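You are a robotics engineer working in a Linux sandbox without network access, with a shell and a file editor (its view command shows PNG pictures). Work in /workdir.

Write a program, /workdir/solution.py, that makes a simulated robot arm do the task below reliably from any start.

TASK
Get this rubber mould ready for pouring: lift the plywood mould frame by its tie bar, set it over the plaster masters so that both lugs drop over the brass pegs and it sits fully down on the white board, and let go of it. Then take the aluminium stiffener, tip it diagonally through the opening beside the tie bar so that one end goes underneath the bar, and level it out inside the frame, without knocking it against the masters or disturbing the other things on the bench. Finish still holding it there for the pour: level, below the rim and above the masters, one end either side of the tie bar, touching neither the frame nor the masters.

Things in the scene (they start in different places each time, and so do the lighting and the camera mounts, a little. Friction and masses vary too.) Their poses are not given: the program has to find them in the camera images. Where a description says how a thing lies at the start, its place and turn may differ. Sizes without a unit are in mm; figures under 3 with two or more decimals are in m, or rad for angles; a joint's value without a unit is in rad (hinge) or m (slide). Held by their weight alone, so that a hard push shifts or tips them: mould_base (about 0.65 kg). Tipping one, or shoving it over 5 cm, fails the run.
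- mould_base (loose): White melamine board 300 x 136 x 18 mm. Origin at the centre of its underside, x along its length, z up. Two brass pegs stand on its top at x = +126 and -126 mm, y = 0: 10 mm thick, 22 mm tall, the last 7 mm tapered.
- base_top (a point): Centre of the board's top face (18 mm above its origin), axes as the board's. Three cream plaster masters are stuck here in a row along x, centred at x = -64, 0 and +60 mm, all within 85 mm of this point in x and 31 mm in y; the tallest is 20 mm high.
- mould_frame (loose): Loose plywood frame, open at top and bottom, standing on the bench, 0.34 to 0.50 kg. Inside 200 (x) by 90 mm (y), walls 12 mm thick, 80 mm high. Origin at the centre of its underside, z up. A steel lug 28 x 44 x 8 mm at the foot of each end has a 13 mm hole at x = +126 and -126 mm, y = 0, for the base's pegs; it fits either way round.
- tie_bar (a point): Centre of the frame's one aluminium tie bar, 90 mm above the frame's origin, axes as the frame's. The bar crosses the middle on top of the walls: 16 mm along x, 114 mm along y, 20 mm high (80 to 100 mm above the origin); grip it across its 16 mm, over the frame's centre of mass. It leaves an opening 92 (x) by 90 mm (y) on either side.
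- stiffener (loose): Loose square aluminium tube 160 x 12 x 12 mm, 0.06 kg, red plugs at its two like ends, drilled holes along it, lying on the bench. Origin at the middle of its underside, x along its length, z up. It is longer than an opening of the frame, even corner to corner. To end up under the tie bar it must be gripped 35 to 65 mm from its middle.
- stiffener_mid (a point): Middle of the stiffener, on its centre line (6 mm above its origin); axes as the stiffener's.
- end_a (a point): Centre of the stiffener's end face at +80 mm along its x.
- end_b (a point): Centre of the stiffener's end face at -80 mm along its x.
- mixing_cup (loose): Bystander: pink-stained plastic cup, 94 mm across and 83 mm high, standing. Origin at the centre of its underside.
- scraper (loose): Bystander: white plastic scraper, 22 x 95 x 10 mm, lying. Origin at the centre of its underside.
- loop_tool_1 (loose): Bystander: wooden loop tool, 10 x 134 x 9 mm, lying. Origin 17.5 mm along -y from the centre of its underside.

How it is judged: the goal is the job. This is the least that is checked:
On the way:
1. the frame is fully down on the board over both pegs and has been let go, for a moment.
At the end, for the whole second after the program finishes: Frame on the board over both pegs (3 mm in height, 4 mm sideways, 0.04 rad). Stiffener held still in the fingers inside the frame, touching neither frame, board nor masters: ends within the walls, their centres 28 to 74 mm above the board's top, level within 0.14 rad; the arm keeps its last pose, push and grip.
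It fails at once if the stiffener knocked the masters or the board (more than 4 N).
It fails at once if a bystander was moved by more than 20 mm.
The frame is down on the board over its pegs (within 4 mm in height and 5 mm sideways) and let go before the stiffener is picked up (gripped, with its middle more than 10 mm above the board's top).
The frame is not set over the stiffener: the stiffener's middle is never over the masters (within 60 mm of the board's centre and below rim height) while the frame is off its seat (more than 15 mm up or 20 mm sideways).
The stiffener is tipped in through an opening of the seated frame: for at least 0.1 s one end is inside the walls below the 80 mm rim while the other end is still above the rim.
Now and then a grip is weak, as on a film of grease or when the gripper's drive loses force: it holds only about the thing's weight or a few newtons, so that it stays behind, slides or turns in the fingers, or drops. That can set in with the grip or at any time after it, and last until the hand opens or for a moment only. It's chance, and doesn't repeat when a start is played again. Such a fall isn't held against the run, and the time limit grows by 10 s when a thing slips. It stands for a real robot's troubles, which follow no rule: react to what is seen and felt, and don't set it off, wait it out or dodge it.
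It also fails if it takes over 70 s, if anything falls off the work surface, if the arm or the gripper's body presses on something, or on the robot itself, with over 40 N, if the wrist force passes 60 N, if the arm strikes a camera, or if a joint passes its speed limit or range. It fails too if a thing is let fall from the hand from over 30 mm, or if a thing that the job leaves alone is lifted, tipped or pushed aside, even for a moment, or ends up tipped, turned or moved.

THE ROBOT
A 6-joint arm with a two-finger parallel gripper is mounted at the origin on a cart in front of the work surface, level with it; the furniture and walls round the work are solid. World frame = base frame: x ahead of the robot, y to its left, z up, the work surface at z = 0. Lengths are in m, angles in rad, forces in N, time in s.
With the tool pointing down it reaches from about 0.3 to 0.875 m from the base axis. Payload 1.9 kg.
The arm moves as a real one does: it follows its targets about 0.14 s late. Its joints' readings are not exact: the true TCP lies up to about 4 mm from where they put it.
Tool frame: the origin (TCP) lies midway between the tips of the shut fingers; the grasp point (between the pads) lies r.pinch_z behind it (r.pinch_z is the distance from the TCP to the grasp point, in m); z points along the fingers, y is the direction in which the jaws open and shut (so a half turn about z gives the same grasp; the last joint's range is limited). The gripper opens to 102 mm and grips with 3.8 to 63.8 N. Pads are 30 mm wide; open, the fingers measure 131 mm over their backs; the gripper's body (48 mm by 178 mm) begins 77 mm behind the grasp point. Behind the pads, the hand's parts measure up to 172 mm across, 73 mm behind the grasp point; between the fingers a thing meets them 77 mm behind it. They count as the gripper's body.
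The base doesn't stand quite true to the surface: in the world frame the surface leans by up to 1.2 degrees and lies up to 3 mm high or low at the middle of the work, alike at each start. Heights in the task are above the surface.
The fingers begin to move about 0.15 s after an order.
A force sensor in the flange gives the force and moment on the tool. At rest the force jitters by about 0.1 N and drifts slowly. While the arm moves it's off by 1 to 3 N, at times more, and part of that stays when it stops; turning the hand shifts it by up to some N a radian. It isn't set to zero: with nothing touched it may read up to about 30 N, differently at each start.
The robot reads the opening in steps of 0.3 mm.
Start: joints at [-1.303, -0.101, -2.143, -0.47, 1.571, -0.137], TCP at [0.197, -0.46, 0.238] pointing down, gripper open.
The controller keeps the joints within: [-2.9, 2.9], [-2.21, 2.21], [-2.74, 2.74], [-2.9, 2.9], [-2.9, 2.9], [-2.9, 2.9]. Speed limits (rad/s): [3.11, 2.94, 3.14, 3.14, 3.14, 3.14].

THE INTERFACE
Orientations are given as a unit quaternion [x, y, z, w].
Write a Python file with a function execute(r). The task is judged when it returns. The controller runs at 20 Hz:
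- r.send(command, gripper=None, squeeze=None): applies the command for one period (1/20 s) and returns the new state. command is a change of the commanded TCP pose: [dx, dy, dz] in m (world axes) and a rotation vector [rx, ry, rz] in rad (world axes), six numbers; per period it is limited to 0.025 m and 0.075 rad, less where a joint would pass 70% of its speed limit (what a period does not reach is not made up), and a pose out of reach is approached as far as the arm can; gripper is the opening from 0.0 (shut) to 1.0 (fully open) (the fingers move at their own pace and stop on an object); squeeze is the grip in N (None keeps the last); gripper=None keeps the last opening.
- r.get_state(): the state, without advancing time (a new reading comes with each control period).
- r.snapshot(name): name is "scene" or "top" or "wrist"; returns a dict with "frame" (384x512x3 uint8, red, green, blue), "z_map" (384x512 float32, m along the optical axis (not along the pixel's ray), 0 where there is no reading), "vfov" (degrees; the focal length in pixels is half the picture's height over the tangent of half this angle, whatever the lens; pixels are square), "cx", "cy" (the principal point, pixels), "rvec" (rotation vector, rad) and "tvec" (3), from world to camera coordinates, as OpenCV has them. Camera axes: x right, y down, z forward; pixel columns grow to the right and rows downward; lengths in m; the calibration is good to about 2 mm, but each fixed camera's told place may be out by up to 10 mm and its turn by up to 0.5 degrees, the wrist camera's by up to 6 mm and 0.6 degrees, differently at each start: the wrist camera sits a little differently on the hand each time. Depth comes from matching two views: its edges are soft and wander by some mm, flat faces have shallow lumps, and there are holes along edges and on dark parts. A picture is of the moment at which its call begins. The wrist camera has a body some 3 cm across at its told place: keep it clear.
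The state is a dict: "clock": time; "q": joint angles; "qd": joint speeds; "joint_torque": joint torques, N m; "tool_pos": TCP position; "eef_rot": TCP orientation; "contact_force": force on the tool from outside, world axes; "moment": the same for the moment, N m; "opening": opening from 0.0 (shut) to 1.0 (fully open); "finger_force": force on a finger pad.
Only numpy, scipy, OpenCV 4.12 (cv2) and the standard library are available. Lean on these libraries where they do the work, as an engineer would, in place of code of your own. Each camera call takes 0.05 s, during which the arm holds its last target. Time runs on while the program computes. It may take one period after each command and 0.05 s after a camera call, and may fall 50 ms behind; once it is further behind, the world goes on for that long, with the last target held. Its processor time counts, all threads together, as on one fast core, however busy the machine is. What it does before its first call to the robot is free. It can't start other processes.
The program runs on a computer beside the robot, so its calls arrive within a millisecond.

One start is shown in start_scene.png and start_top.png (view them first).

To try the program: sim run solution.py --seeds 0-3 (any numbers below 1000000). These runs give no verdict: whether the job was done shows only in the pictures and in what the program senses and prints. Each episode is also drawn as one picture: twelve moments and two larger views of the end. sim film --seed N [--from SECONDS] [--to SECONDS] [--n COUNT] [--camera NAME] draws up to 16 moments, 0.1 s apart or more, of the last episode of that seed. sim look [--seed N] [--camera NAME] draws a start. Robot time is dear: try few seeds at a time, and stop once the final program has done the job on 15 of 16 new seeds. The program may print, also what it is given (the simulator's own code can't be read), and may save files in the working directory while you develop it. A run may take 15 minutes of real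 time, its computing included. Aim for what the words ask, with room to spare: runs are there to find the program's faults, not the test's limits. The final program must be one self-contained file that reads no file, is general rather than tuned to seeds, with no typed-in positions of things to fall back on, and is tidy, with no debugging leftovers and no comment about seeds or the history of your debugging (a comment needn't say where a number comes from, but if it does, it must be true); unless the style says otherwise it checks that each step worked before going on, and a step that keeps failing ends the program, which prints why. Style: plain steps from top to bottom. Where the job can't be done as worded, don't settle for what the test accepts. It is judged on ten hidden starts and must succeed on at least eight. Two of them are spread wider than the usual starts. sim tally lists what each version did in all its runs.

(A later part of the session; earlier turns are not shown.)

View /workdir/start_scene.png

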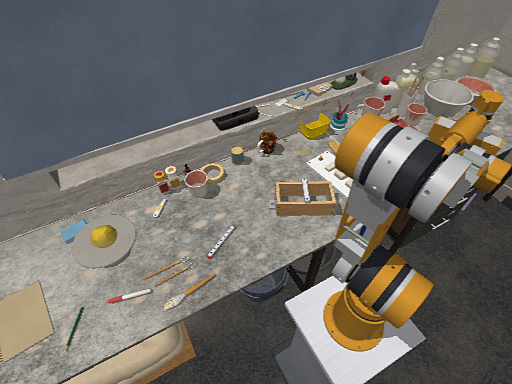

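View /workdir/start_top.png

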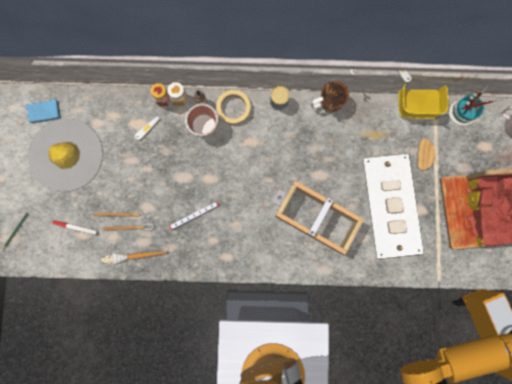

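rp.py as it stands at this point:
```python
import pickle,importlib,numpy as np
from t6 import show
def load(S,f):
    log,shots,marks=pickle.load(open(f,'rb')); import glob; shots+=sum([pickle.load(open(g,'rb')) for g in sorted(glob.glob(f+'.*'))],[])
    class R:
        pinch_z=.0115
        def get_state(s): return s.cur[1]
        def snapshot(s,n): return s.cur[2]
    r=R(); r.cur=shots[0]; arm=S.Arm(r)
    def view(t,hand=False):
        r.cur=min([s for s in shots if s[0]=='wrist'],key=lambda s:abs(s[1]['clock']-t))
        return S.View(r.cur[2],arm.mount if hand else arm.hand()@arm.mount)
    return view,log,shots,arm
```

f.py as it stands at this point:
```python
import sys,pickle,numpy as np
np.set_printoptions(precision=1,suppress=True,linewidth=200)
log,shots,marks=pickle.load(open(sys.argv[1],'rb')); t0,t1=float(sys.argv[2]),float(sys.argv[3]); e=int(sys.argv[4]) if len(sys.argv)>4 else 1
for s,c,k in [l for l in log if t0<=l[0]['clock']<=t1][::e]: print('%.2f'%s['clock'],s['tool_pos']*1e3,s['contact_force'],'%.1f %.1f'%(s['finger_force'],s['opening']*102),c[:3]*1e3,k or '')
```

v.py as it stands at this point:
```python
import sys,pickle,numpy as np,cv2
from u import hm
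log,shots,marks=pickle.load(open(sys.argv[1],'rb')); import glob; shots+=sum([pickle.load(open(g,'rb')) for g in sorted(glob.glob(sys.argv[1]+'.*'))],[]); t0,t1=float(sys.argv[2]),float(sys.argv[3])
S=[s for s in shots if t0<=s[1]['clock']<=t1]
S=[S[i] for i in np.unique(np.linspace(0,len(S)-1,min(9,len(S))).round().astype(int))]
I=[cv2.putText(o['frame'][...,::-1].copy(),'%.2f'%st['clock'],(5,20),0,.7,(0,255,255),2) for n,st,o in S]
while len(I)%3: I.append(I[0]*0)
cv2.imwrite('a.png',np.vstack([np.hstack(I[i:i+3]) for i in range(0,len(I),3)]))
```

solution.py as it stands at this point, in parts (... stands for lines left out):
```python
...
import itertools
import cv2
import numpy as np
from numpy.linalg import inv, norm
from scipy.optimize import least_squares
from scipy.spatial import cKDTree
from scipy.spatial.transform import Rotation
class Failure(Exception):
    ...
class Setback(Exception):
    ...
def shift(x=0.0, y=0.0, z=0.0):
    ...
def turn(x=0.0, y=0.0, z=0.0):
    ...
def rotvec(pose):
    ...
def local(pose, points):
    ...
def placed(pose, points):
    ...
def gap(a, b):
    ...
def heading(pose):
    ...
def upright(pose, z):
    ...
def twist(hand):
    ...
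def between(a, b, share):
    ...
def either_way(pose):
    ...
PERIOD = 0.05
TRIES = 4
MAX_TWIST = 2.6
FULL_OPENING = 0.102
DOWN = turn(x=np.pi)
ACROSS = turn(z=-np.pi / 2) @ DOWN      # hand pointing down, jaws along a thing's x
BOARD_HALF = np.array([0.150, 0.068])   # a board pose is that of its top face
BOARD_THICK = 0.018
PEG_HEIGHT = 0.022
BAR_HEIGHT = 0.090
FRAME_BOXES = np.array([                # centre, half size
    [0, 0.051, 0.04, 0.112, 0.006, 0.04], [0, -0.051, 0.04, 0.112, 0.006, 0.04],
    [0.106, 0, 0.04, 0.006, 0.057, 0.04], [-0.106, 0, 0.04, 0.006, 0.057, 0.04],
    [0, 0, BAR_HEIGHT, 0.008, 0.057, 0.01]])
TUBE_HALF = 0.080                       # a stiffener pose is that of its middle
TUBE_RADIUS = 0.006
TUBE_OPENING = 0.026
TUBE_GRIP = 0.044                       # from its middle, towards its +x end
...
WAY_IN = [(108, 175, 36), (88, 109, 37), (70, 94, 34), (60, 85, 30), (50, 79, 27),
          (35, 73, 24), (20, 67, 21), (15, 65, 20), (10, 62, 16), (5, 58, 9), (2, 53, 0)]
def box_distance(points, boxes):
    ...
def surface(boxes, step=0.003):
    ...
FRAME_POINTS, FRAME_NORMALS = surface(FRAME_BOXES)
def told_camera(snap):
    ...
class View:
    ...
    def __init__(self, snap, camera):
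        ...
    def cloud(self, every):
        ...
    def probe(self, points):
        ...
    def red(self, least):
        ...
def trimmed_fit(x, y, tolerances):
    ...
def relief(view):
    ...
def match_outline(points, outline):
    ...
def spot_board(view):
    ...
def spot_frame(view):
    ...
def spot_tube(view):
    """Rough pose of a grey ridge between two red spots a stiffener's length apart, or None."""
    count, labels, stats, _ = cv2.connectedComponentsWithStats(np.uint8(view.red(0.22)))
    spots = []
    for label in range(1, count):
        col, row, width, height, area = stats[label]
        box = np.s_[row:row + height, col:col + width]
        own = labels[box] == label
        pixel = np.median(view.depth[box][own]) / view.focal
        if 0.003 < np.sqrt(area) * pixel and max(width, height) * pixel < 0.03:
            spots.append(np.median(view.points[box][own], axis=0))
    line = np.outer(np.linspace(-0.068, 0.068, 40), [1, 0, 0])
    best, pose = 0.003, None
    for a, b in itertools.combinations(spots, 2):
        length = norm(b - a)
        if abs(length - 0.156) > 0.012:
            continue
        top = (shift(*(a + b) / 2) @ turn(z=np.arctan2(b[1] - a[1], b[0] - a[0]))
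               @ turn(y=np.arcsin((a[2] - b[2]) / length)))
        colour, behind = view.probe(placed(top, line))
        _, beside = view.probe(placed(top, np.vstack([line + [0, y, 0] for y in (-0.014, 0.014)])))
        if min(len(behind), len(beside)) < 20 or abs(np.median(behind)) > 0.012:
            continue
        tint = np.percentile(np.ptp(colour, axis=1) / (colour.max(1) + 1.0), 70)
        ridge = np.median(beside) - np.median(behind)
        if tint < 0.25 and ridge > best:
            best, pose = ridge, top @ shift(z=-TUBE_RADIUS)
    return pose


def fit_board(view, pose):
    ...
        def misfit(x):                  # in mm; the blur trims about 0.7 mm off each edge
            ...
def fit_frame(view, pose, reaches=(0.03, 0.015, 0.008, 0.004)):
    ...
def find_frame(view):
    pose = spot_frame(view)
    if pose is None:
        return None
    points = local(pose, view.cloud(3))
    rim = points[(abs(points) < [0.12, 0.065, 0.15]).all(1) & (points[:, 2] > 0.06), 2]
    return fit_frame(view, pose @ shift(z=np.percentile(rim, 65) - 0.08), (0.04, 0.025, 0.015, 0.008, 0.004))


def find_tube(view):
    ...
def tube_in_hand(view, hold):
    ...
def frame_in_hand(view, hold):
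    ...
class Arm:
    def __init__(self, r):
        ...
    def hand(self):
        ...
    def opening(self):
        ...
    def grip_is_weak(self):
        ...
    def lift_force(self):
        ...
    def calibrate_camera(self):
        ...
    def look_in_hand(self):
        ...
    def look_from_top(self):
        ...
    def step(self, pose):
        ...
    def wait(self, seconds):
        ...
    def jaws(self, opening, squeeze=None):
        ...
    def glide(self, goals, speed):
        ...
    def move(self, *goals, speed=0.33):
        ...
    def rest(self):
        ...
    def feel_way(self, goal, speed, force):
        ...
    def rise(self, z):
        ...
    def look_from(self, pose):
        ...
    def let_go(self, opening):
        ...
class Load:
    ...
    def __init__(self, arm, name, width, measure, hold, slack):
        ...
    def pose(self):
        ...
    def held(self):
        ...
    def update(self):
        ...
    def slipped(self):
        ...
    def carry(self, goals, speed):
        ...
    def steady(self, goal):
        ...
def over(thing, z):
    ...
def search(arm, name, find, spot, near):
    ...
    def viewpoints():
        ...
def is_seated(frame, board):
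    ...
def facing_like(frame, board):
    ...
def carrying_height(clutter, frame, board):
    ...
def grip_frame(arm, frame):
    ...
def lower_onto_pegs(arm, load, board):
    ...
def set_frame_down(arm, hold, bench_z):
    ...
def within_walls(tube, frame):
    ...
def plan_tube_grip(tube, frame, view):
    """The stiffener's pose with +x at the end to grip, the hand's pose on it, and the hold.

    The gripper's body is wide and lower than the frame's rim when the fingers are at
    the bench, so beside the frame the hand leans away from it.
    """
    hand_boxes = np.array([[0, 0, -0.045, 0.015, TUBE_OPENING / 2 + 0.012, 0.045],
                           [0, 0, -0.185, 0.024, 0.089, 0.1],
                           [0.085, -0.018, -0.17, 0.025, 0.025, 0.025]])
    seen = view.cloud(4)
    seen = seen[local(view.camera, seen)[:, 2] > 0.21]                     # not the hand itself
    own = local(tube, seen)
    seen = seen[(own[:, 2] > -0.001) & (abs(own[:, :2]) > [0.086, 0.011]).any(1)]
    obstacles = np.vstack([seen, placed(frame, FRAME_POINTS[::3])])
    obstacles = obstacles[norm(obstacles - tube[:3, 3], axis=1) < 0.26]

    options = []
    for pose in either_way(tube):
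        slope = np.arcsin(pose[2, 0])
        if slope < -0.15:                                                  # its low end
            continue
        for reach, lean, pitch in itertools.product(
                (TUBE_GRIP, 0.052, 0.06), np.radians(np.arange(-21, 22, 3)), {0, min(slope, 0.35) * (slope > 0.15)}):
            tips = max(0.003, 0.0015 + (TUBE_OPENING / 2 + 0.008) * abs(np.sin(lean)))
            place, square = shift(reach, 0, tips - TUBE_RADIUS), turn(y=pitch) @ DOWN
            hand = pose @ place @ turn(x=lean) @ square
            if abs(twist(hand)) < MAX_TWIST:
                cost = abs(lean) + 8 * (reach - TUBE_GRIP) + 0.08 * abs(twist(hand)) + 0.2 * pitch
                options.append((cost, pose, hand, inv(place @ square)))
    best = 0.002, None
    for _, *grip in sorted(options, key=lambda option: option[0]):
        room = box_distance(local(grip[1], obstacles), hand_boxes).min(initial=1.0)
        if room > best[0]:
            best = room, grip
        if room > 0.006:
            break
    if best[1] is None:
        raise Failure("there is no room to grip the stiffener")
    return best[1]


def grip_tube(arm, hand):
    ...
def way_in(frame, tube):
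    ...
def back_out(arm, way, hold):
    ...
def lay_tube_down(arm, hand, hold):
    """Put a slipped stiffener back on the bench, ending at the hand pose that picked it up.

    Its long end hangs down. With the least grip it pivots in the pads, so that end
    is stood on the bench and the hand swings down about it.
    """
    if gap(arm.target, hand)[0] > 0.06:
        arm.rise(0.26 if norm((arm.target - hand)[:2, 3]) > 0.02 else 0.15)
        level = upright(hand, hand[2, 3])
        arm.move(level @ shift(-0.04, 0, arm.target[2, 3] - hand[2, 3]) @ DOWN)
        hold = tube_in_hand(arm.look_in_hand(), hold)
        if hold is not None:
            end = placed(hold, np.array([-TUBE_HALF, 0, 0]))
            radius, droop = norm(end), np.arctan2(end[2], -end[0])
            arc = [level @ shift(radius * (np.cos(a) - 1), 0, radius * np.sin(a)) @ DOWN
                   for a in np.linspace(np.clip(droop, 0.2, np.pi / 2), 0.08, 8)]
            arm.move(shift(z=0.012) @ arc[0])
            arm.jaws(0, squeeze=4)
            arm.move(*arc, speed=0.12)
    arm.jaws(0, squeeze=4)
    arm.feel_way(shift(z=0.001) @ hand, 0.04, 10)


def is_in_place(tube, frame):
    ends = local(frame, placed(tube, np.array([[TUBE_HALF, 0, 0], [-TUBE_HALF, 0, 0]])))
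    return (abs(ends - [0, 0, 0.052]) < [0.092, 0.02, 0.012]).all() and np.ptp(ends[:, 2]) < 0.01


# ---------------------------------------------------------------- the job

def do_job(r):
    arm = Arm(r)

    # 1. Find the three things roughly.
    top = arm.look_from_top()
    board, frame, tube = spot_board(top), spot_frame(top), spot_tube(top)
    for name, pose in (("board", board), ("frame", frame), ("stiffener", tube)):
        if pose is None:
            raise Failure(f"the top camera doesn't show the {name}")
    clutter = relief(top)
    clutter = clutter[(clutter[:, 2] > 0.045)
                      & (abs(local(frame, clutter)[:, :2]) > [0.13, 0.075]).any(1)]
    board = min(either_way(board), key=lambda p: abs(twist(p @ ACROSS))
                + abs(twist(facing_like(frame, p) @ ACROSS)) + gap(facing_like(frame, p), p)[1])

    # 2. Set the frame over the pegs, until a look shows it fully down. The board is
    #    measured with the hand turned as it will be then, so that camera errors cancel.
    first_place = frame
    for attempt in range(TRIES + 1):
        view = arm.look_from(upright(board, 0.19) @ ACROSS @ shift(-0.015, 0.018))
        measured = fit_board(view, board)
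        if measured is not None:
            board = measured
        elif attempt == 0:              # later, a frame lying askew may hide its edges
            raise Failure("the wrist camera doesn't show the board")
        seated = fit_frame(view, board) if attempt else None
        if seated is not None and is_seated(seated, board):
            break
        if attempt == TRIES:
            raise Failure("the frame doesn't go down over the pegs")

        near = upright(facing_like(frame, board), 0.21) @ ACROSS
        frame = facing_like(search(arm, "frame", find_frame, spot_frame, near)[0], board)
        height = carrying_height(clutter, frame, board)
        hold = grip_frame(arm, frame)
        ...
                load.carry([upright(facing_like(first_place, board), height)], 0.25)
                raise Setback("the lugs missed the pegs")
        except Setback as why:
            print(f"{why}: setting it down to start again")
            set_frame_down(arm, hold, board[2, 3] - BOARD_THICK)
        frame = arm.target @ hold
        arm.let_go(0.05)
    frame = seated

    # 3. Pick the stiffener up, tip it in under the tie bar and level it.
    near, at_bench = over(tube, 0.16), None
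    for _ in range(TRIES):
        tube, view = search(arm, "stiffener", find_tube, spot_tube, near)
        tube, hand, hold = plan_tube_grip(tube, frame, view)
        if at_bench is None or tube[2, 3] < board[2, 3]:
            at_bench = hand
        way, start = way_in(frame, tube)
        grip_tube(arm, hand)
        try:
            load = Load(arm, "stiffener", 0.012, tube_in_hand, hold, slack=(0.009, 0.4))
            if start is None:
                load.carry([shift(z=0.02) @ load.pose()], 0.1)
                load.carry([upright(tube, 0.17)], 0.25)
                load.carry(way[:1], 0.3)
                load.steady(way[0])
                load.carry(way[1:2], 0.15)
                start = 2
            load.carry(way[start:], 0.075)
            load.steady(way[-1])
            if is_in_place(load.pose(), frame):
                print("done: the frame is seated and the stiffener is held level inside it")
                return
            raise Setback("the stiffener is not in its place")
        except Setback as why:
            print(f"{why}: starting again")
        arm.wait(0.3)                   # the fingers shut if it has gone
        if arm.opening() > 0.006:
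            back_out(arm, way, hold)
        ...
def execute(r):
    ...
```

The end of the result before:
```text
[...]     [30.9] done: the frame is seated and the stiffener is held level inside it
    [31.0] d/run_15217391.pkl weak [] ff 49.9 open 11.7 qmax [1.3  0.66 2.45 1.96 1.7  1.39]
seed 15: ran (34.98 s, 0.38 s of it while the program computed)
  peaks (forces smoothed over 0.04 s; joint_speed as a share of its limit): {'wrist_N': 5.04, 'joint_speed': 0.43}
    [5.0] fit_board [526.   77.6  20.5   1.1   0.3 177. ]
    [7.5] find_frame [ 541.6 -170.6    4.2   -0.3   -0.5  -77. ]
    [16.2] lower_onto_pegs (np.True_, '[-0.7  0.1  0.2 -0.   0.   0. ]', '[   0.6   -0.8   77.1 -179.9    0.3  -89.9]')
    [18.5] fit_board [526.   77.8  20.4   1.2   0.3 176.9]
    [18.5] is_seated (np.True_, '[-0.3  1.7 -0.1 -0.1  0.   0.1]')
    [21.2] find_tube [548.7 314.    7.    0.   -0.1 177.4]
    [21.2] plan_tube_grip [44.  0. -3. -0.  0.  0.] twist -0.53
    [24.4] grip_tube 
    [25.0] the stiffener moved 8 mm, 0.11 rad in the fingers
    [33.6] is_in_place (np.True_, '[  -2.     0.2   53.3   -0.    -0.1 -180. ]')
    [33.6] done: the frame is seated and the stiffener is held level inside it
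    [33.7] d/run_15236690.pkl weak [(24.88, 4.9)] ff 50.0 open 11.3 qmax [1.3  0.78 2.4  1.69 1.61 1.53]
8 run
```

```bash
cd /workdir; python3 - <<'E'
import solution as S, glob
from rp import *
h=S.shift(-.044,0,-.003)@S.DOWN
for f in ('d/run_15236690.pkl','d/run_15180968.pkl'):
    view,log,shots,arm=load(S,f); H=S.tube_in_hand(view(99,True),h); print(show(H),show(H@S.inv(h)),'centre line at grip',S.placed(H,np.array([.044,0,0]))*1e3)
s=open('solution.py').read()
open('dbg.py','w').write(s.replace("        if tint < 0.25","        print('   ',len(spots),top[:2,3].round(2),round(length,3),round(tint,2),round(ridge*1e3,1),round(np.median(behind)*1e3,1))\n        if tint < 0.25"))
import dbg
for f in sorted(glob.glob('d/start*')):
    d=pickle.load(open(f,'rb'))
    for n in ('top','scene'):
        v=dbg.View(d[n],dbg.told_camera(d[n])); print(n,show(dbg.spot_tube(v)))
for f in sorted(glob.glob('d/run*.000')):
    o=[x[2] for x in pickle.load(open(f,'rb')) if x[0]=='top'][0]; print(f,show(dbg.spot_tube(dbg.View(o,dbg.told_camera(o)))))
E
python3 f.py d/run_15236690.pkl 24.7 25.3
```

View /workdir/pics/film_23_15.png

```text
[-41.87   0.     4.8  180.     6.37   0.  ] [ 2.19 -0.    2.9  -0.    6.37 -0.  ] centre line at grip [ 1.86 -0.   -0.08]
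[-44.24   0.     3.53 180.     5.92   0.  ] [-0.16 -0.    1.98 -0.    5.92 -0.  ] centre line at grip [-0.47 -0.   -1.  ]
    23 [0.49 0.28] 0.156 0.01 11.0 -2.6
top [ 492.18  282.83    8.88    0.      1.59 -149.13]
    55 [ 0.83 -0.13] 0.158 0.66 1.7 9.6
    55 [0.48 0.29] 0.157 0.01 12.5 -4.9
    55 [ 0.31 -0.77] 0.15 0.4 11.6 -6.1
    55 [ 0.29 -0.09] 0.162 0.23 27.0 3.2
    55 [ 0.3  -0.09] 0.145 0.3 -21.0 -7.7
    55 [ 0.29 -0.09] 0.162 0.27 -25.1 0.4
scene [ 288.68  -83.   -246.11    0.     89.02  -53.38]
    12 [0.54 0.2 ] 0.157 0.05 10.1 -4.8
top [536.44 197.56  -3.65   0.    -0.37 165.58]
    47 [ 0.87 -0.1 ] 0.16 0.16 1.5 1.2
    47 [0.55 0.18] 0.16 0.07 10.8 -5.7
    47 [ 0.3  -0.11] 0.151 0.29 9.5 -1.2
scene [553.89 184.51  -8.88   0.     0.2  165.53]
    11 [0.49 0.3 ] 0.158 0.02 11.1 -5.6
top [494.4  298.58   3.86   0.    -2.21 162.53]
    27 [0.48 0.29] 0.16 0.04 10.2 -6.1
scene [484.46 294.31  -1.65   0.    -1.7  161.88]
    19 [0.5  0.22] 0.155 0.02 8.9 -4.7
top [ 500.74  220.76    5.99    0.      1.32 -155.37]
    49 [ 0.79 -0.7 ] 0.156 0.13 18.7 11.1
    49 [ 0.85 -0.1 ] 0.159 0.1 0.1 8.8
    49 [0.51 0.23] 0.155 0.01 11.3 -3.8
    49 [ 0.4  -0.85] 0.155 0.47 -0.3 4.2
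    49 [ 0.35 -0.83] 0.16 0.44 -8.8 11.6
    49 [ 0.36 -0.82] 0.165 0.36 -14.3 -4.0
scene [ 789.91 -695.79   49.05    0.     10.01 -159.26]
    33 [0.54 0.27] 0.158 0.05 10.7 -4.6
top [ 541.45  269.85   -4.75    0.     -0.18 -112.31]
    88 [ 0.78 -0.69] 0.158 0.17 29.2 -4.4
    88 [ 0.35 -0.83] 0.148 0.44 5.2 7.2
    88 [ 0.38 -0.86] 0.15 0.51 -12.3 3.3
    88 [ 0.35 -0.83] 0.161 0.44 -8.5 0.6
    88 [ 0.36 -0.83] 0.148 0.51 -13.3 10.5
    88 [ 0.35 -0.83] 0.152 0.52 -8.4 5.6
    88 [0.54 0.27] 0.156 0.0 11.4 -3.8
    88 [ 0.35 -0.83] 0.155 0.48 -10.0 1.3
    88 [ 0.4  -0.85] 0.148 0.47 -14.6 5.5
    88 [ 0.35 -0.84] 0.145 0.46 -12.5 -3.3
    88 [ 0.4  -0.85] 0.162 0.36 0.5 -6.6
    88 [ 0.39 -0.85] 0.154 0.41 8.5 -4.3
    88 [ 0.37 -0.83] 0.166 0.35 -23.8 3.5
    88 [ 0.3 -0.8] 0.155 0.36 -1.1 -7.0
    88 [ 0.32 -0.79] 0.149 0.46 -4.1 -9.6
    88 [ 0.31 -0.79] 0.148 0.48 0.6 -9.7
    88 [ 0.31 -0.11] 0.153 0.29 -22.3 -9.3
    88 [ 0.33 -0.12] 0.159 0.29 12.2 -10.7
scene [ 778.   -687.44   86.39    0.      0.41 -139.06]
    15 [0.42 0.32] 0.157 0.03 11.5 -5.4
top [ 422.41  320.63  -11.84    0.      1.87 -129.62]
    38 [ 0.33 -0.83] 0.159 0.37 8.6 -11.3
    38 [ 0.3  -0.78] 0.15 0.31 2.0 -2.4
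    38 [0.42 0.32] 0.154 0.0 11.2 -4.0
scene [ 419.24  318.73    7.53    0.      0.89 -127.83]
    24 [0.49 0.28] 0.157 0.01 10.3 -1.6
d/run_14855391.pkl.000 [ 491.89  282.63   10.05    0.     -0.37 -148.77]
    17 [0.5  0.22] 0.155 0.02 9.6 -5.2
d/run_14883344.pkl.000 [ 500.98  220.74    5.43   -0.      1.4  -155.51]
    32 [ 0.51 -0.5 ] 0.149 0.66 6.4 -6.1
    32 [0.54 0.27] 0.158 0.05 11.1 -1.9
d/run_14960200.pkl.000 [ 541.55  269.43   -2.89    0.     -2.51 -112.29]
    22 [0.49 0.25] 0.157 0.02 10.7 -5.2
d/run_15060858.pkl.000 [ 492.61  250.33    0.53    0.      1.12 -105.34]
    34 [0.49 0.28] 0.157 0.02 9.6 -7.0
d/run_15165136.pkl.000 [489.16 278.5   -1.84   0.    -2.29 121.77]
    16 [0.48 0.3 ] 0.157 0.01 11.3 -4.8
d/run_15180968.pkl.000 [ 479.76  301.92    3.91    0.     -1.18 -145.71]
    17 [0.42 0.23] 0.158 0.03 10.8 -4.1
d/run_15217391.pkl.000 [419.82 225.24   1.35   0.    -0.73 120.43]
    18 [0.55 0.32] 0.155 0.01 8.5 -2.7
d/run_15236690.pkl.000 [547.29 319.82   9.2    0.     1.43 176.91]
24.73 [592.7 311.9   9.7] [-6.  -2.5  4.3] 50.0 11.7 [ 0.1 -0.   3.7] 
24.77 [592.8 312.   13.1] [-6.2 -2.7  4.2] 50.0 11.7 [ 0.  -0.   3.2] 
24.88 [593.7 312.3  20.9] [-5.5 -2.8  5.4] 4.9 12.0 [ 0.  -0.   2.3] 
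25.02 [593.8 312.3  25.4] [-5.4 -3.   5.4] 50.0 11.3 [-0.   0.   0.1] 
25.07 [593.1 312.   24.9] [-5.8 -2.7  5.1] 50.0 11.3 [-0.1  0.   0.4] 
25.12 [591.6 311.9  23.6] [-5.9 -2.9  4.8] 50.0 11.3 [-0.1  0.   0.5] 
25.18 [590.4 312.1  22.7] [-5.9 -2.7  5.3] 50.0 11.3 [-0.2  0.   0.6] 
25.23 [589.9 312.3  22.6] [-5.6 -2.4  5. ] 50.0 11.3 [-0.2  0.   0.6] 
25.27 [590.1 312.4  23.3] [-5.7 -1.9  4.9] 50.0 11.3 [-0.1  0.   0.5]
```

```text
The path /workdir/pics/film_23_15.png does not exist. Please provide a valid path.
```

```bash
cd /workdir; python3 - <<'E'
exec(open('ed.py').read())
rep("    best, pose = 0.003, None\n","    best, pose = 0.25, None\n")
rep('''        if abs(length - 0.156) > 0.012:''','''        if abs(length - 0.156) > 0.012 or norm(a[:2]) > 0.95 or min(a[2], b[2]) < -0.04:''')
rep('''        if tint < 0.25 and ridge > best:
            best, pose = ridge, top''','''        if ridge > 0.004 and tint < best:
            best, pose = tint, top''')
rep("slack=(0.009, 0.4)","slack=(0.0075, 0.4)")
save()
E
cat solution.py devtail.py > fa.py; cat >> fa.py <<'E'
MAX_TWIST=2.3
_wi=way_in; _S={}
def way_in(f,t): _S['f']=f; return _wi(f,t)
_st=Load.steady
def steady(self,goal):
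    if self.name=='stiffener' and 'x' not in _S:
        _S['x']=1; a=self.arm; f=min(either_way(_S['f']),key=lambda p:-p[1,1])
        h=f@shift(0,.057+.023,0)@ACROSS
        a.move(shift(z=.15)@h); a.move(shift(z=.115)@h); a.jaws(0,4); a.move(shift(z=.083)@h,speed=.03); a.jaws(0,50); a.wait(.2)
        a.move(shift(z=.10)@h@shift(-.02),shift(z=.16)@h@shift(-.03),speed=.1); print('drooped',_fmt(tube_in_hand(a.look_in_hand(),self.hold)))
    _st(self,goal)
Load.steady=steady
E
sim run fa.py --seeds 1
```

```text
seed 1: ran (54.34 s, 0.54 s of it while the program computed)
  peaks (forces smoothed over 0.04 s; joint_speed as a share of its limit): {'wrist_N': 6.5, 'joint_speed': 0.4}
  printed:
    [3.6] fit_board [544.9  31.7  20.9  -0.4  -0.4  10.6]
    [6.1] find_frame [ 537.6 -332.7    5.3   -0.5    0.2   52.2]
    [6.1] carrying_height 0.06489634419390314
    [8.0] grip_frame 
    [15.0] lower_onto_pegs (np.True_, '[ 0.6 -0.5 -0.3 -0.2 -0.   0.1]', '[ -0.5  -0.2  77.5 179.9  -0.  -90.2]')
    [17.3] fit_board [545.   31.6  21.   -0.4  -0.4  10.6]
    [17.3] is_seated (np.True_, '[ 0.6 -0.3 -0.3 -0.1  0.  -0. ]')
    [19.2] find_tube [544.7 183.3   7.7   0.    0.4 165.9]
    [19.3] plan_tube_grip [ 44.   -0.   -0.1 -12.    0.   -0. ] twist -0.53
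    [22.6] grip_tube 
    [31.7] drooped [-37.8   0.   21.8 180.   36.3   0. ]
    [32.1] the stiffener has slipped too far in the fingers: starting again
    [32.5] back_out None
    [38.2] lay_tube_down None
    [41.1] find_tube [543.2 183.9   7.8   0.    0.3 166.3]
    [41.2] plan_tube_grip [ 44.   -0.   -0.1 -12.    0.    0. ] twist -0.53
    [44.5] grip_tube 
    [52.9] is_in_place (np.True_, '[ 1.9 -0.2 53.2 -0.  -0.1 -0. ]')
    [52.9] done: the frame is seated and the stiffener is held level inside it
    [53.0] d/run_15372066.pkl weak [] ff 48.7 open 11.7 qmax [1.3  0.69 2.41 1.86 1.72 1.52]
seed 1 drawn, picture: /workdir/pics/film_31_1.png
1 run
```

```bash
cd /workdir; python3 f.py d/run_15372066.pkl 21.5 23.6 2; python3 f.py d/run_15372066.pkl 35.5 38.8 3; python3 v.py d/run_15372066.pkl 22 24.5; cp a.png b.png; sim film --seed 1 --from 34.5 --to 39 --n 12 --camera scene
```

View /workdir/b.png

```text
21.54 [588.2 174.3  16.8] [ 4.9 -4.3 -5.4] 0.0 26.0 [-0.  -0.1 -0.6] 
21.64 [588.4 174.2  16.5] [ 5.1 -4.2 -4.8] 0.0 26.0 [-0.  -0.2 -0.8] 
21.74 [588.1 173.8  14.8] [ 4.5 -4.5 -5.2] 0.0 26.0 [-0.  -0.2 -0.9] 
21.84 [587.7 173.3  12.5] [ 5.  -4.  -4.7] 0.0 26.0 [-0.  -0.2 -0.8] 
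21.94 [587.4 172.9  10.4] [ 4.5 -4.8 -5.4] 0.0 26.0 [-0.  -0.1 -0.6] 
22.04 [587.3 172.6   8.9] [ 5.  -4.6 -5.6] 0.0 26.0 [-0.  -0.  -0.1] 
22.14 [587.3 172.4   8.2] [ 5.  -4.4 -5.6] 0.0 26.0 [0. 0. 0.] 
22.24 [587.4 172.4   8.2] [ 5.  -4.7 -5.2] 0.0 26.0 [0. 0. 0.] 
22.34 [587.4 172.4   8.3] [ 5.1 -4.6 -5.2] 0.0 26.0 [0.  0.  0.1] 
22.44 [587.4 172.4   8.3] [ 5.1 -4.6 -5.2] 0.0 19.7 [0.  0.  0.2] 
22.54 [587.4 172.4   8.3] [ 5.  -4.3 -5. ] 48.7 11.7 [0.  0.  0.2] 
22.64 [587.4 172.4   8.5] [ 4.6 -4.7 -5.4] 48.7 11.7 [0.  0.  0.1] 
22.79 [587.5 172.4   9.2] [ 5.3 -4.5 -5.8] 48.7 11.7 [ 0.  -0.   2.2] 
22.89 [586.9 172.3  10.8] [ 5.6 -3.8 -6.5] 48.7 11.7 [ 0.  -0.   3.6] 
22.99 [586.9 172.3  16.6] [ 5.  -4.5 -6.2] 48.7 11.7 [ 0.  -0.   3.2] 
23.14 [588.6 172.6  27.2] [ 5.  -4.7 -6. ] 48.7 11.7 [ 0.  -0.   0.9] 
23.24 [588.2 172.5  29.5] [ 5.4 -4.6 -6.3] 48.7 11.7 [0.  0.  2.9] 
23.34 [586.9 172.3  31.4] [ 4.2 -4.6 -7. ] 48.7 11.7 [0.  0.  6.1] 
23.44 [586.2 172.2  39.1] [ 4.7 -4.3 -7.6] 48.7 11.7 [0.  0.  8.5] 
23.59 [588.4 172.2  60.4] [ 5.  -4.8 -5.4] 48.7 11.7 [0.  0.  9.9] 
35.54 [561.3 179.7 136.3] [ 5.7 -5.6 -5.9] 50.0 11.3 [ 0.9 -0.2 -8.7] 
35.69 [563.6 178.8 108. ] [ 5.3 -5.8 -4.7] 50.0 11.3 [ 0.5 -0.1 -4.7] 
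35.84 [565.5 178.3  91.9] [ 5.  -4.9 -5.3] 4.0 12.0 [0. 0. 0.] {'gripper': 0.0, 'squeeze': 4}
35.99 [566.2 178.1  88.7] [ 4.  -6.1 -4.1] 4.0 12.0 [ 0.   0.  -2.7] 
36.14 [568.1 178.2  85. ] [ 4.5 -5.6 -3.6] 4.0 12.0 [ 2.5 -0.6 -4.2] 
36.29 [570.6 176.7  70.3] [ 4.6 -4.8 -4.3] 4.0 12.0 [ 2.4 -0.6 -5.4] 
36.44 [577.6 174.6  54. ] [ 4.  -6.2 -4.5] 4.0 12.0 [ 1.6 -0.4 -5.5] 
36.59 [582.4 173.1  37.3] [ 4.1 -6.1 -4.7] 4.0 12.0 [ 0.8 -0.2 -4.2] 
36.74 [584.9 172.5  23.9] [ 4.9 -5.8 -4.7] 4.0 12.0 [ 0.2 -0.  -1.7] 
36.89 [586.  172.4  17.9] [ 3.6 -6.3 -4.9] 4.0 12.0 [ 0. -0. -0.] 
37.04 [587.5 171.9  18.6] [ 4.4 -6.5 -5. ] 4.0 12.0 [ 0.  -0.  -0.3] 
37.19 [588.1 171.6  18.4] [ 4.6 -5.6 -4.9] 4.0 12.0 [ 0.  -0.  -0.5] 
37.34 [587.6 172.2  16.5] [ 5.2 -4.9 -5. ] 4.0 12.0 [ 0.  -0.  -0.6] 
37.49 [587.3 172.6  14.5] [ 5.2 -5.  -4.9] 4.0 12.0 [ 0.  -0.  -0.6] 
37.64 [587.3 172.7  12.6] [ 5.6 -4.9 -5. ] 4.0 12.0 [ 0.  -0.  -0.5] 
37.79 [587.3 172.7  11. ] [ 5.2 -4.7 -5.2] 4.0 12.0 [ 0.  -0.  -0.4] 
37.94 [587.4 172.7   9.8] [ 4.7 -4.  -4.6] 4.0 12.0 [ 0.  -0.  -0.1] 
38.09 [587.4 172.7   9.3] [ 5.1 -4.4 -5.1] 4.0 12.0 [0. 0. 0.] 
38.24 [587.3 172.4   9.2] [ 5.3 -4.4 -5.2] 4.0 12.0 [0. 0. 0.] {'gripper': 0.2549019607843137, 'squeeze': None}
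38.39 [587.4 172.3   9.3] [ 5.5 -4.9 -5. ] 0.0 18.3 [0. 0. 0.] 
38.54 [587.4 172.3   9.3] [ 5.7 -4.7 -5.3] 0.0 25.7 [0. 0. 0.] 
38.69 [587.3 172.3   9.2] [ 5.6 -4.7 -5.3] 0.0 26.0 [0.1 0.5 2.5] 
picture: /workdir/pics/part_0_1.png
```

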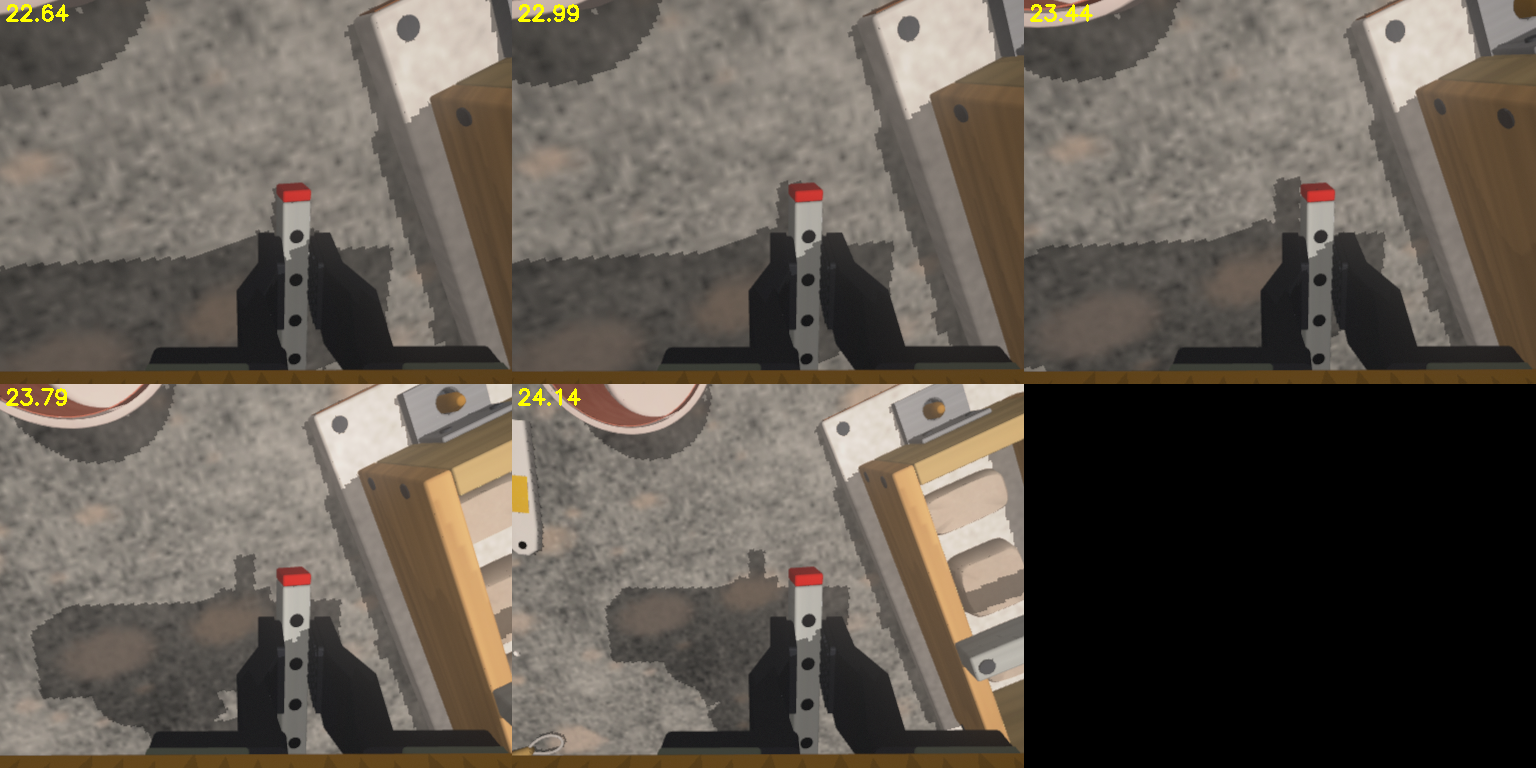

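```bash
cd /workdir; python3 - <<'E'
exec(open('ed.py').read())
between_("    if gap(arm.target, hand)[0] > 0.06:","    arm.jaws(0, squeeze=4)\n    arm.feel_way",'''    if gap(arm.target, hand)[0] > 0.06:
        arm.rise(0.26 if norm((arm.target - hand)[:2, 3]) > 0.02 else 0.15)
        arm.move(hand @ shift(-0.04, 0, hand[2, 3] - arm.target[2, 3]))
        seen = tube_in_hand(arm.look_in_hand(), hold)
        end = np.array([0, 0, 0.125]) if seen is None else placed(seen, np.array([-TUBE_HALF, 0, 0]))
        radius, droop = norm(end), np.arctan2(end[2], -end[0])
        arc = [hand @ shift(radius * (np.cos(a) - 1), 0, -radius * np.sin(a))
               for a in np.linspace(np.clip(droop, 0.2, np.pi / 2), 0.08, 8)]
        arm.move(shift(z=0.012) @ arc[0])
        arm.jaws(0, squeeze=4)
        arm.move(*arc, speed=0.12)
''')
rep('''        for reach, lean, pitch in itertools.product(
                (TUBE_GRIP, 0.052, 0.06), np.radians(np.arange(-21, 22, 3)), {0, min(slope, 0.35) * (slope > 0.15)}):
''','''        leans = np.radians(np.arange(-21, 22, 3))
        pitches = (0, min(slope, 0.35)) if slope > 0.15 else (0,)          # if it is propped up
        for reach, lean, pitch in itertools.product((TUBE_GRIP, 0.052, 0.06), leans, pitches):
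''')
rep('''def do_job(r):
    arm = Arm(r)

    # 1. Find the three things roughly.
    top''','''def survey(arm):
    """Rough poses of board, frame and stiffener, and the points of other tall things."""
    top''')
rep('''    board = min(either_way(board), key=lambda p: abs(twist(p @ ACROSS))
                + abs(twist(facing_like(frame, p) @ ACROSS)) + gap(facing_like(frame, p), p)[1])

    # 2. Set the frame over the pegs, until a look shows it fully down. The board is
    #    measured with the hand turned as it will be then, so that camera errors cancel.
    first_place = frame
''','''    return board, frame, tube, clutter


def seat_frame(arm, board, frame, clutter):
    """Set the frame over the pegs until a look shows it fully down; return its pose.

    The board is measured with the hand turned as it will be when it sets the frame
    down, so that what is left of the camera's error cancels.
    """
    def turning(way_round):
        start = facing_like(frame, way_round)
        return abs(twist(way_round @ ACROSS)) + abs(twist(start @ ACROSS)) + gap(start, way_round)[1]

    board, first_place = min(either_way(board), key=turning), frame
''')
rep('''is_seated(seated, board):
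            break
''','''is_seated(seated, board):
            return seated
''')
rep('''    frame = seated

    # 3. Pick the stiffener up, tip it in under the tie bar and level it.
''','''

def insert_stiffener(arm, tube, frame):
    """Pick the stiffener up, tip it in under the tie bar and level it."""
''')
rep("tube[2, 3] < board[2, 3]","tube[2, 3] < frame[2, 3]")
rep('''                print("done: the frame is seated and the stiffener is held level inside it")
''','')
rep('''        do_job(r)
''','''        arm = Arm(r)
        board, frame, tube, clutter = survey(arm)
        frame = seat_frame(arm, board, frame, clutter)
        insert_stiffener(arm, tube, frame)
        print("done: the frame is seated and the stiffener is held level inside it")
''')
rep('''    return fit_frame(view, pose @ shift(z=np.percentile(rim, 65) - 0.08), (0.04, 0.025, 0.015, 0.008, 0.004))''','''    pose = pose @ shift(z=np.percentile(rim, 65) - 0.08)
    return fit_frame(view, pose, (0.04, 0.025, 0.015, 0.008, 0.004))''')
save()
E
awk 'length>100{print FILENAME": "FNR": "length}' solution.py; sed -n '395,900p' solution.py
```

```text
solution.py: 715: 101
solution.py: 749: 101
solution.py: 788: 101
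        self.r = r
        self.target = self.home = self.hand()
        self.squeeze = 0
        self.mount = self.calibrate_camera()

    def hand(self):
        state = self.r.get_state()
        return shift(*state["tool_pos"]) @ turn(*Rotation.from_quat(state["eef_rot"]).as_rotvec())

    def opening(self):
        return self.r.get_state()["opening"] * FULL_OPENING

    def grip_is_weak(self):
        return self.r.get_state()["finger_force"] < 0.7 * self.squeeze

    def lift_force(self):
        return self.r.get_state()["contact_force"][2]

    def calibrate_camera(self):
        """The wrist camera's pose on the hand, corrected by where it sees the open fingers."""
        hand, snap = self.hand(), self.r.snapshot("wrist")
        mount = inv(hand) @ told_camera(snap)
        points = View(snap, mount).cloud(1)
        points = points[(abs(points - [0, 0, -0.027]) < [0.03, 0.08, 0.042]).all(1)]
        found = []
        for finger in points[points[:, 1] > 0], points[points[:, 1] < 0]:
            if len(finger) < 1000:
                raise Failure("the wrist camera doesn't see the fingers")
            x, y, z = finger.T
            front, tip = np.median(x[x > np.percentile(x, 98) - 0.002]), np.percentile(z, 99.8)
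            pad = np.median(y[(abs(z - tip + 0.012) < 0.008) & (x < front - 0.003)])
            found.append((front, pad, tip))
        front, middle, _ = np.mean(found, axis=0)
        # The fingers are 30 mm wide; their depth readings end 4 mm short of the tips.
        return shift(0.015 - front, -middle, -0.004 - found[0][2]) @ mount

    def look_in_hand(self):
        return View(self.r.snapshot("wrist"), self.mount)

    def look_from_top(self):
        snap = self.r.snapshot("top")
        return View(snap, told_camera(snap))

    def step(self, pose):
        self.r.send([*pose[:3, 3] - self.target[:3, 3], *rotvec(pose @ inv(self.target))])
        self.target = pose

    def wait(self, seconds):
        for _ in range(round(seconds / PERIOD)):
            self.step(self.target)

    def jaws(self, opening, squeeze=None):
        self.squeeze = squeeze or self.squeeze
        self.r.send(np.zeros(6), gripper=opening / FULL_OPENING, squeeze=squeeze)

    def glide(self, goals, speed):
        """Move smoothly through the goals; after each period, yield how many are passed."""
        poses = [self.target, *goals]
        lengths = []
        for a, b in zip(poses, poses[1:]):
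            angle = 2 * gap(a, between(a, b, 0.5))[1]
            lengths.append(np.hypot(gap(a, b)[0], min(0.12 + 0.4 * speed, 0.26) * angle) + 1e-9)
        marks = np.cumsum([0, *lengths])
        seconds = max(1.5 * marks[-1] / speed, np.sqrt(6 * marks[-1] / 0.9))
        for t in np.linspace(0, 1, int(seconds / PERIOD) + 2)[1:]:
            done = (3 - 2 * t) * t * t * marks[-1]
            i = min(np.searchsorted(marks, done, "right") - 1, len(goals) - 1)
            self.step(between(poses[i], poses[i + 1], (done - marks[i]) / lengths[i]))
            yield i

    def move(self, *goals, speed=0.33):
        for _ in self.glide(goals, speed):
            pass

    def rest(self):
        """Let the arm catch up, and make up for any command that the controller cut short."""
        for _ in range(3):
            self.wait(0.35)
            distance, angle = gap(self.hand(), self.target)
            if distance < 0.005 and angle < 0.02:
                return
            goal, self.target = self.target, self.hand()
            self.move(goal, speed=0.1)
        raise Failure("the arm doesn't reach its target")

    def feel_way(self, goal, speed, force):
        """Move towards the goal; stop and return True if pushed up or if the fingers move."""
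        unloaded, opening = self.lift_force(), self.opening()
        for _ in itertools.chain(self.glide([goal], speed), (self.wait(PERIOD) for _ in range(4))):
            if self.lift_force() - unloaded > force or abs(self.opening() - opening) > 0.003:
                self.step(shift(z=0.0005) @ self.hand())
                return True
        return False

    def rise(self, z):
        if self.target[2, 3] < z:
            self.move(shift(z=z - self.target[2, 3]) @ self.target)

    def look_from(self, pose):
        """Rise over the work, open the fingers out of the picture, go to the pose and look."""
        self.rise(0.155)
        self.jaws(FULL_OPENING)
        self.move(pose)
        self.rest()
        hand = self.hand()
        return View(self.r.snapshot("wrist"), hand @ self.mount)

    def let_go(self, opening):
        self.jaws(opening)
        self.wait(0.35)
        self.move(self.target @ shift(z=-0.04), speed=0.2)


class Load:
    """A thing in the fingers, watched by the wrist camera."""

    def __init__(self, arm, name, width, measure, hold, slack):
        self.arm, self.name, self.width, self.measure = arm, name, width, measure
        self.hold = self.meant = hold       # its pose in the hand's axes
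        self.slack = slack                  # how far it may slide and turn and still be used
        self.slips = self.weak_looks = 0
        self.update()

    def pose(self):
        return self.arm.hand() @ self.hold

    def held(self):
        return abs(self.arm.opening() - self.width) < 0.006

    def update(self):
        hold = self.measure(self.arm.look_in_hand(), self.hold) if self.held() else None
        if hold is None:
            raise Setback(f"the {self.name} is not where the fingers should hold it")
        self.hold = hold
        motion = hold @ inv(self.meant)
        if norm(motion[:3, 3]) > self.slack[0] or norm(rotvec(motion)) > self.slack[1]:
            raise Setback(f"the {self.name} has slipped too far in the fingers")

    def slipped(self):
        """Whether it has moved in the fingers. If so, the arm stops and it is measured anew."""
        self.weak_looks = self.weak_looks + 1 if self.arm.grip_is_weak() else 0
        if self.weak_looks > 4:
            raise Setback(f"the grip on the {self.name} is weak")
        before = self.hold
        self.update()
        distance, angle = gap(before, self.hold)
        if distance < 0.002 and angle < 0.03:
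            self.hold = before
            return False
        self.update()
        self.slips += 1
        distance, angle = gap(before, self.hold)
        print(f"the {self.name} moved {distance * 1000:.0f} mm, {angle:.2f} rad in the fingers")
        if self.slips > 2 or self.arm.grip_is_weak():
            raise Setback(f"the grip on the {self.name} doesn't hold")
        return True

    def carry(self, goals, speed):
        """Take the thing itself through the goals, making up for small slips."""
        while True:
            hold = self.hold
            hands = [goal @ inv(hold) for goal in goals]
            for count, passed in enumerate(self.arm.glide(hands, speed)):
                if (count % 6 == 5 or self.arm.grip_is_weak()) and self.slipped():
                    goals = [self.arm.target @ hold, *goals[passed:]]
                    break
            else:
                return

    def steady(self, goal):
        """Come to rest with the thing at the goal."""
        self.arm.rest()
        while self.slipped():
            self.carry([goal], 0.05)
            self.arm.rest()


def over(thing, z):
    """A hand pose straight over a thing, with the camera looking along its length."""
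    return upright(min(either_way(thing), key=lambda p: abs(twist(p))), z) @ DOWN


def search(arm, name, find, spot, near):
    """Find a thing from the hand pose near, else from higher up, else by the top camera."""
    def viewpoints():
        yield near
        yield shift(z=0.14) @ near
        arm.look_from(shift(z=0.06) @ arm.home)
        rough = spot(arm.look_from_top())
        if rough is not None:
            yield over(rough, 0.22)

    for viewpoint in viewpoints():
        view = arm.look_from(viewpoint)
        pose = find(view)
        if pose is not None:
            return pose, view
    raise Failure(f"can't find the {name}")


# ---------------------------------------------------------------- the frame

def is_seated(frame, board):
    offset = inv(board) @ frame
    ends = placed(offset, np.array([[0.126, 0, 0], [-0.126, 0, 0]]))
    return (abs(ends[:, 2]).max() < 0.0025 and offset[2, 2] > np.cos(0.03)
            and norm(abs(ends[:, :2]) - [0.126, 0], axis=1).max() < 0.005)


def facing_like(frame, board):
    """The frame's pose, the way round that needs the smaller turn and suits the wrist."""
    usable = [p for p in either_way(frame) if abs(twist(p @ ACROSS)) < MAX_TWIST]
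    return min(usable, key=lambda p: gap(p, board)[1])


def carrying_height(clutter, frame, board):
    """Height for the frame's underside that clears everything on its way to the board."""
    tallest = max(board[2, 3] + PEG_HEIGHT, frame[2, 3])
    for share in np.linspace(0, 1, 12):
        pose = between(frame @ ACROSS, board @ ACROSS, share) @ inv(ACROSS)
        under = (abs(local(pose, clutter)[:, :2]) < [0.16, 0.08]).all(1)
        if under.sum() > 5:
            tallest = max(tallest, np.sort(clutter[under, 2])[-5] + 0.005)
    return tallest + 0.022


def grip_frame(arm, frame):
    grip = shift(z=BAR_HEIGHT - arm.r.pinch_z - 0.002) @ ACROSS
    arm.jaws(0.05)
    arm.move(frame @ shift(z=0.045) @ grip, frame @ grip, speed=0.2)
    arm.rest()
    arm.jaws(0, squeeze=40)
    arm.wait(0.45)
    return inv(grip)


def lower_onto_pegs(arm, load, board):
    """Lower the frame until it stands on the board; False if it stops short."""
    over_pegs = board @ shift(z=PEG_HEIGHT + 0.007)
    load.carry([over_pegs], 0.1)
    load.steady(over_pegs)
    load.update()
    arm.move(over_pegs @ inv(load.hold), speed=0.03)
    arm.jaws(0, squeeze=14)             # a lighter grip yields if the lugs meet the pegs
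    arm.wait(0.15)
    if not arm.feel_way(board @ shift(z=0.003) @ inv(load.hold), 0.035, 8):
        arm.feel_way(board @ shift(z=-0.002) @ inv(load.hold), 0.01, 3)
    load.update()
    return local(board, load.pose()[:3, 3])[2] < 0.006


def set_frame_down(arm, hold, bench_z):
    """If the fingers still have the frame, lower it onto whatever is under it."""
    arm.wait(0.15)
    hold = fit_frame(arm.look_in_hand(), hold)
    if hold is not None and arm.opening() > 0.014:
        height = placed(arm.target @ hold, FRAME_POINTS)[:, 2].min() - bench_z
        arm.jaws(0, squeeze=14)
        arm.feel_way(shift(z=-max(height, 0)) @ arm.target, 0.05, 5)


# ---------------------------------------------------------------- the stiffener

def within_walls(tube, frame):
    return (abs(local(frame, tube[:3, 3])) < [0.1, 0.045, 0.08]).all()


def plan_tube_grip(tube, frame, view):
    """The stiffener's pose with +x at the end to grip, the hand's pose on it, and the hold.

    The gripper's body is wide and lower than the frame's rim when the fingers are at
    the bench, so beside the frame the hand leans away from it.
    """
    hand_boxes = np.array([[0, 0, -0.045, 0.015, TUBE_OPENING / 2 + 0.012, 0.045],
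                           [0, 0, -0.185, 0.024, 0.089, 0.1],
                           [0.085, -0.018, -0.17, 0.025, 0.025, 0.025]])
    seen = view.cloud(4)
    seen = seen[local(view.camera, seen)[:, 2] > 0.21]                     # not the hand itself
    own = local(tube, seen)
    seen = seen[(own[:, 2] > -0.001) & (abs(own[:, :2]) > [0.086, 0.011]).any(1)]
    obstacles = np.vstack([seen, placed(frame, FRAME_POINTS[::3])])
    obstacles = obstacles[norm(obstacles - tube[:3, 3], axis=1) < 0.26]

    options = []
    for pose in either_way(tube):
        slope = np.arcsin(pose[2, 0])
        if slope < -0.15:                                                  # its low end
            continue
        leans = np.radians(np.arange(-21, 22, 3))
        pitches = (0, min(slope, 0.35)) if slope > 0.15 else (0,)          # if it is propped up
        for reach, lean, pitch in itertools.product((TUBE_GRIP, 0.052, 0.06), leans, pitches):
            tips = max(0.003, 0.0015 + (TUBE_OPENING / 2 + 0.008) * abs(np.sin(lean)))
            place, square = shift(reach, 0, tips - TUBE_RADIUS), turn(y=pitch) @ DOWN
            hand = pose @ place @ turn(x=lean) @ square
            if abs(twist(hand)) < MAX_TWIST:
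                cost = abs(lean) + 8 * (reach - TUBE_GRIP) + 0.08 * abs(twist(hand)) + 0.2 * pitch
                options.append((cost, pose, hand, inv(place @ square)))
    best = 0.002, None
    for _, *grip in sorted(options, key=lambda option: option[0]):
        room = box_distance(local(grip[1], obstacles), hand_boxes).min(initial=1.0)
        if room > best[0]:
            best = room, grip
        if room > 0.006:
            break
    if best[1] is None:
        raise Failure("there is no room to grip the stiffener")
    return best[1]


def grip_tube(arm, hand):
    arm.jaws(TUBE_OPENING)
    arm.move(shift(z=max(0.03, 0.14 - hand[2, 3])) @ hand)
    arm.move(hand @ shift(z=-0.045), hand @ shift(z=-0.008), speed=0.2)
    arm.rest()
    arm.feel_way(hand, 0.02, 4)
    arm.jaws(0, squeeze=50)
    arm.move(shift(z=0.001) @ arm.target, speed=0.005)      # so as not to press it down


def way_in(frame, tube):
    """The stiffener's poses from above the frame to its place, and the nearest if it lies inside."""
    inside = within_walls(tube, frame)
    if inside:
        frame = max(either_way(frame), key=lambda p: p[:3, 0] @ tube[:3, 0])
    else:
        frame = min(either_way(frame), key=lambda p: abs(twist(p)))
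    poses = [frame @ shift(x / 1000, 0, z / 1000) @ turn(y=-np.radians(slope))
             for x, z, slope in WAY_IN]
    if not inside:
        return poses, None
    return poses, int(np.argmin([sum(np.multiply(gap(p, tube), [1, 0.05])) for p in poses]))


def back_out(arm, way, hold):
    """Retrace the way in from wherever the hand is on it."""
    seen = tube_in_hand(arm.look_in_hand(), hold)
    if seen is not None and gap(seen, hold)[1] < 0.6:
        hold = seen
    hands = [pose @ inv(hold) for pose in way]
    nearest = int(np.argmin([gap(hand, arm.target)[0] for hand in hands]))
    if gap(hands[nearest], arm.target)[0] < 0.045:
        arm.move(*hands[nearest::-1], speed=0.12)


def lay_tube_down(arm, hand, hold):
    """Put a slipped stiffener back on the bench, ending at the hand pose that picked it up.

    Its long end hangs down. With the least grip it pivots in the pads, so that end
    is stood on the bench and the hand swings down about it.
    """
    if gap(arm.target, hand)[0] > 0.06:
        arm.rise(0.26 if norm((arm.target - hand)[:2, 3]) > 0.02 else 0.15)
        arm.move(hand @ shift(-0.04, 0, hand[2, 3] - arm.target[2, 3]))
        seen = tube_in_hand(arm.look_in_hand(), hold)
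        end = np.array([0, 0, 0.125]) if seen is None else placed(seen, np.array([-TUBE_HALF, 0, 0]))
        radius, droop = norm(end), np.arctan2(end[2], -end[0])
        arc = [hand @ shift(radius * (np.cos(a) - 1), 0, -radius * np.sin(a))
               for a in np.linspace(np.clip(droop, 0.2, np.pi / 2), 0.08, 8)]
        arm.move(shift(z=0.012) @ arc[0])
        arm.jaws(0, squeeze=4)
        arm.move(*arc, speed=0.12)
    arm.jaws(0, squeeze=4)
    arm.feel_way(shift(z=0.001) @ hand, 0.04, 10)


def is_in_place(tube, frame):
    ends = local(frame, placed(tube, np.array([[TUBE_HALF, 0, 0], [-TUBE_HALF, 0, 0]])))
    return (abs(ends - [0, 0, 0.052]) < [0.092, 0.02, 0.012]).all() and np.ptp(ends[:, 2]) < 0.01


# ---------------------------------------------------------------- the job

def survey(arm):
    """Rough poses of board, frame and stiffener, and the points of other tall things."""
    top = arm.look_from_top()
    board, frame, tube = spot_board(top), spot_frame(top), spot_tube(top)
    for name, pose in (("board", board), ("frame", frame), ("stiffener", tube)):
        if pose is None:
            raise Failure(f"the top camera doesn't show the {name}")
    clutter = relief(top)
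    clutter = clutter[(clutter[:, 2] > 0.045)
                      & (abs(local(frame, clutter)[:, :2]) > [0.13, 0.075]).any(1)]
    return board, frame, tube, clutter


def seat_frame(arm, board, frame, clutter):
    """Set the frame over the pegs until a look shows it fully down; return its pose.

    The board is measured with the hand turned as it will be when it sets the frame
    down, so that what is left of the camera's error cancels.
    """
    def turning(way_round):
        start = facing_like(frame, way_round)
        return abs(twist(way_round @ ACROSS)) + abs(twist(start @ ACROSS)) + gap(start, way_round)[1]

    board, first_place = min(either_way(board), key=turning), frame
    for attempt in range(TRIES + 1):
        view = arm.look_from(upright(board, 0.19) @ ACROSS @ shift(-0.015, 0.018))
        measured = fit_board(view, board)
        if measured is not None:
            board = measured
        elif attempt == 0:              # later, a frame lying askew may hide its edges
            raise Failure("the wrist camera doesn't show the board")
        seated = fit_frame(view, board) if attempt else None
        if seated is not None and is_seated(seated, board):
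            return seated
        if attempt == TRIES:
            raise Failure("the frame doesn't go down over the pegs")

        near = upright(facing_like(frame, board), 0.21) @ ACROSS
        frame = facing_like(search(arm, "frame", find_frame, spot_frame, near)[0], board)
        height = carrying_height(clutter, frame, board)
        hold = grip_frame(arm, frame)
        try:
            load = Load(arm, "frame", 0.016, frame_in_hand, hold, slack=(0.009, 0.25))
            load.carry([shift(z=0.025) @ frame, upright(frame, height)], 0.12)
            load.carry([upright(board, height)], 0.25)
            if not lower_onto_pegs(arm, load, board):
                arm.jaws(0, squeeze=40)
                load.carry([upright(board, height)], 0.12)
                load.carry([upright(facing_like(first_place, board), height)], 0.25)
                raise Setback("the lugs missed the pegs")
        except Setback as why:
            print(f"{why}: setting it down to start again")
            set_frame_down(arm, hold, board[2, 3] - BOARD_THICK)
        frame = arm.target @ hold
        arm.let_go(0.05)


def insert_stiffener(arm, tube, frame):
    """Pick the stiffener up, tip it in under the tie bar and level it."""
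    near, at_bench = over(tube, 0.16), None
    for _ in range(TRIES):
        tube, view = search(arm, "stiffener", find_tube, spot_tube, near)
        tube, hand, hold = plan_tube_grip(tube, frame, view)
        if at_bench is None or tube[2, 3] < frame[2, 3]:
            at_bench = hand
        way, start = way_in(frame, tube)
        grip_tube(arm, hand)
        try:
            load = Load(arm, "stiffener", 0.012, tube_in_hand, hold, slack=(0.0075, 0.4))
            if start is None:
                load.carry([shift(z=0.02) @ load.pose()], 0.1)
                load.carry([upright(tube, 0.17)], 0.25)
                load.carry(way[:1], 0.3)
                load.steady(way[0])
                load.carry(way[1:2], 0.15)
                start = 2
            load.carry(way[start:], 0.075)
            load.steady(way[-1])
            if is_in_place(load.pose(), frame):
                return
            raise Setback("the stiffener is not in its place")
        except Setback as why:
            print(f"{why}: starting again")
        arm.wait(0.3)                   # the fingers shut if it has gone
        if arm.opening() > 0.006:
            back_out(arm, way, hold)
        if arm.opening() > 0.006:
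            lay_tube_down(arm, at_bench, hold)
        tube = arm.target @ hold
        by_frame = norm((tube - frame)[:2, 3]) < 0.12
        near = over(frame, 0.19) if by_frame else over(tube, 0.16)
        arm.let_go(TUBE_OPENING)
    raise Failure("the stiffener can't be brought into place")


def execute(r):
    try:
        arm = Arm(r)
        board, frame, tube, clutter = survey(arm)
        frame = seat_frame(arm, board, frame, clutter)
        insert_stiffener(arm, tube, frame)
        print("done: the frame is seated and the stiffener is held level inside it")
    except Failure as why:
        print(f"stopped: {why}")
```

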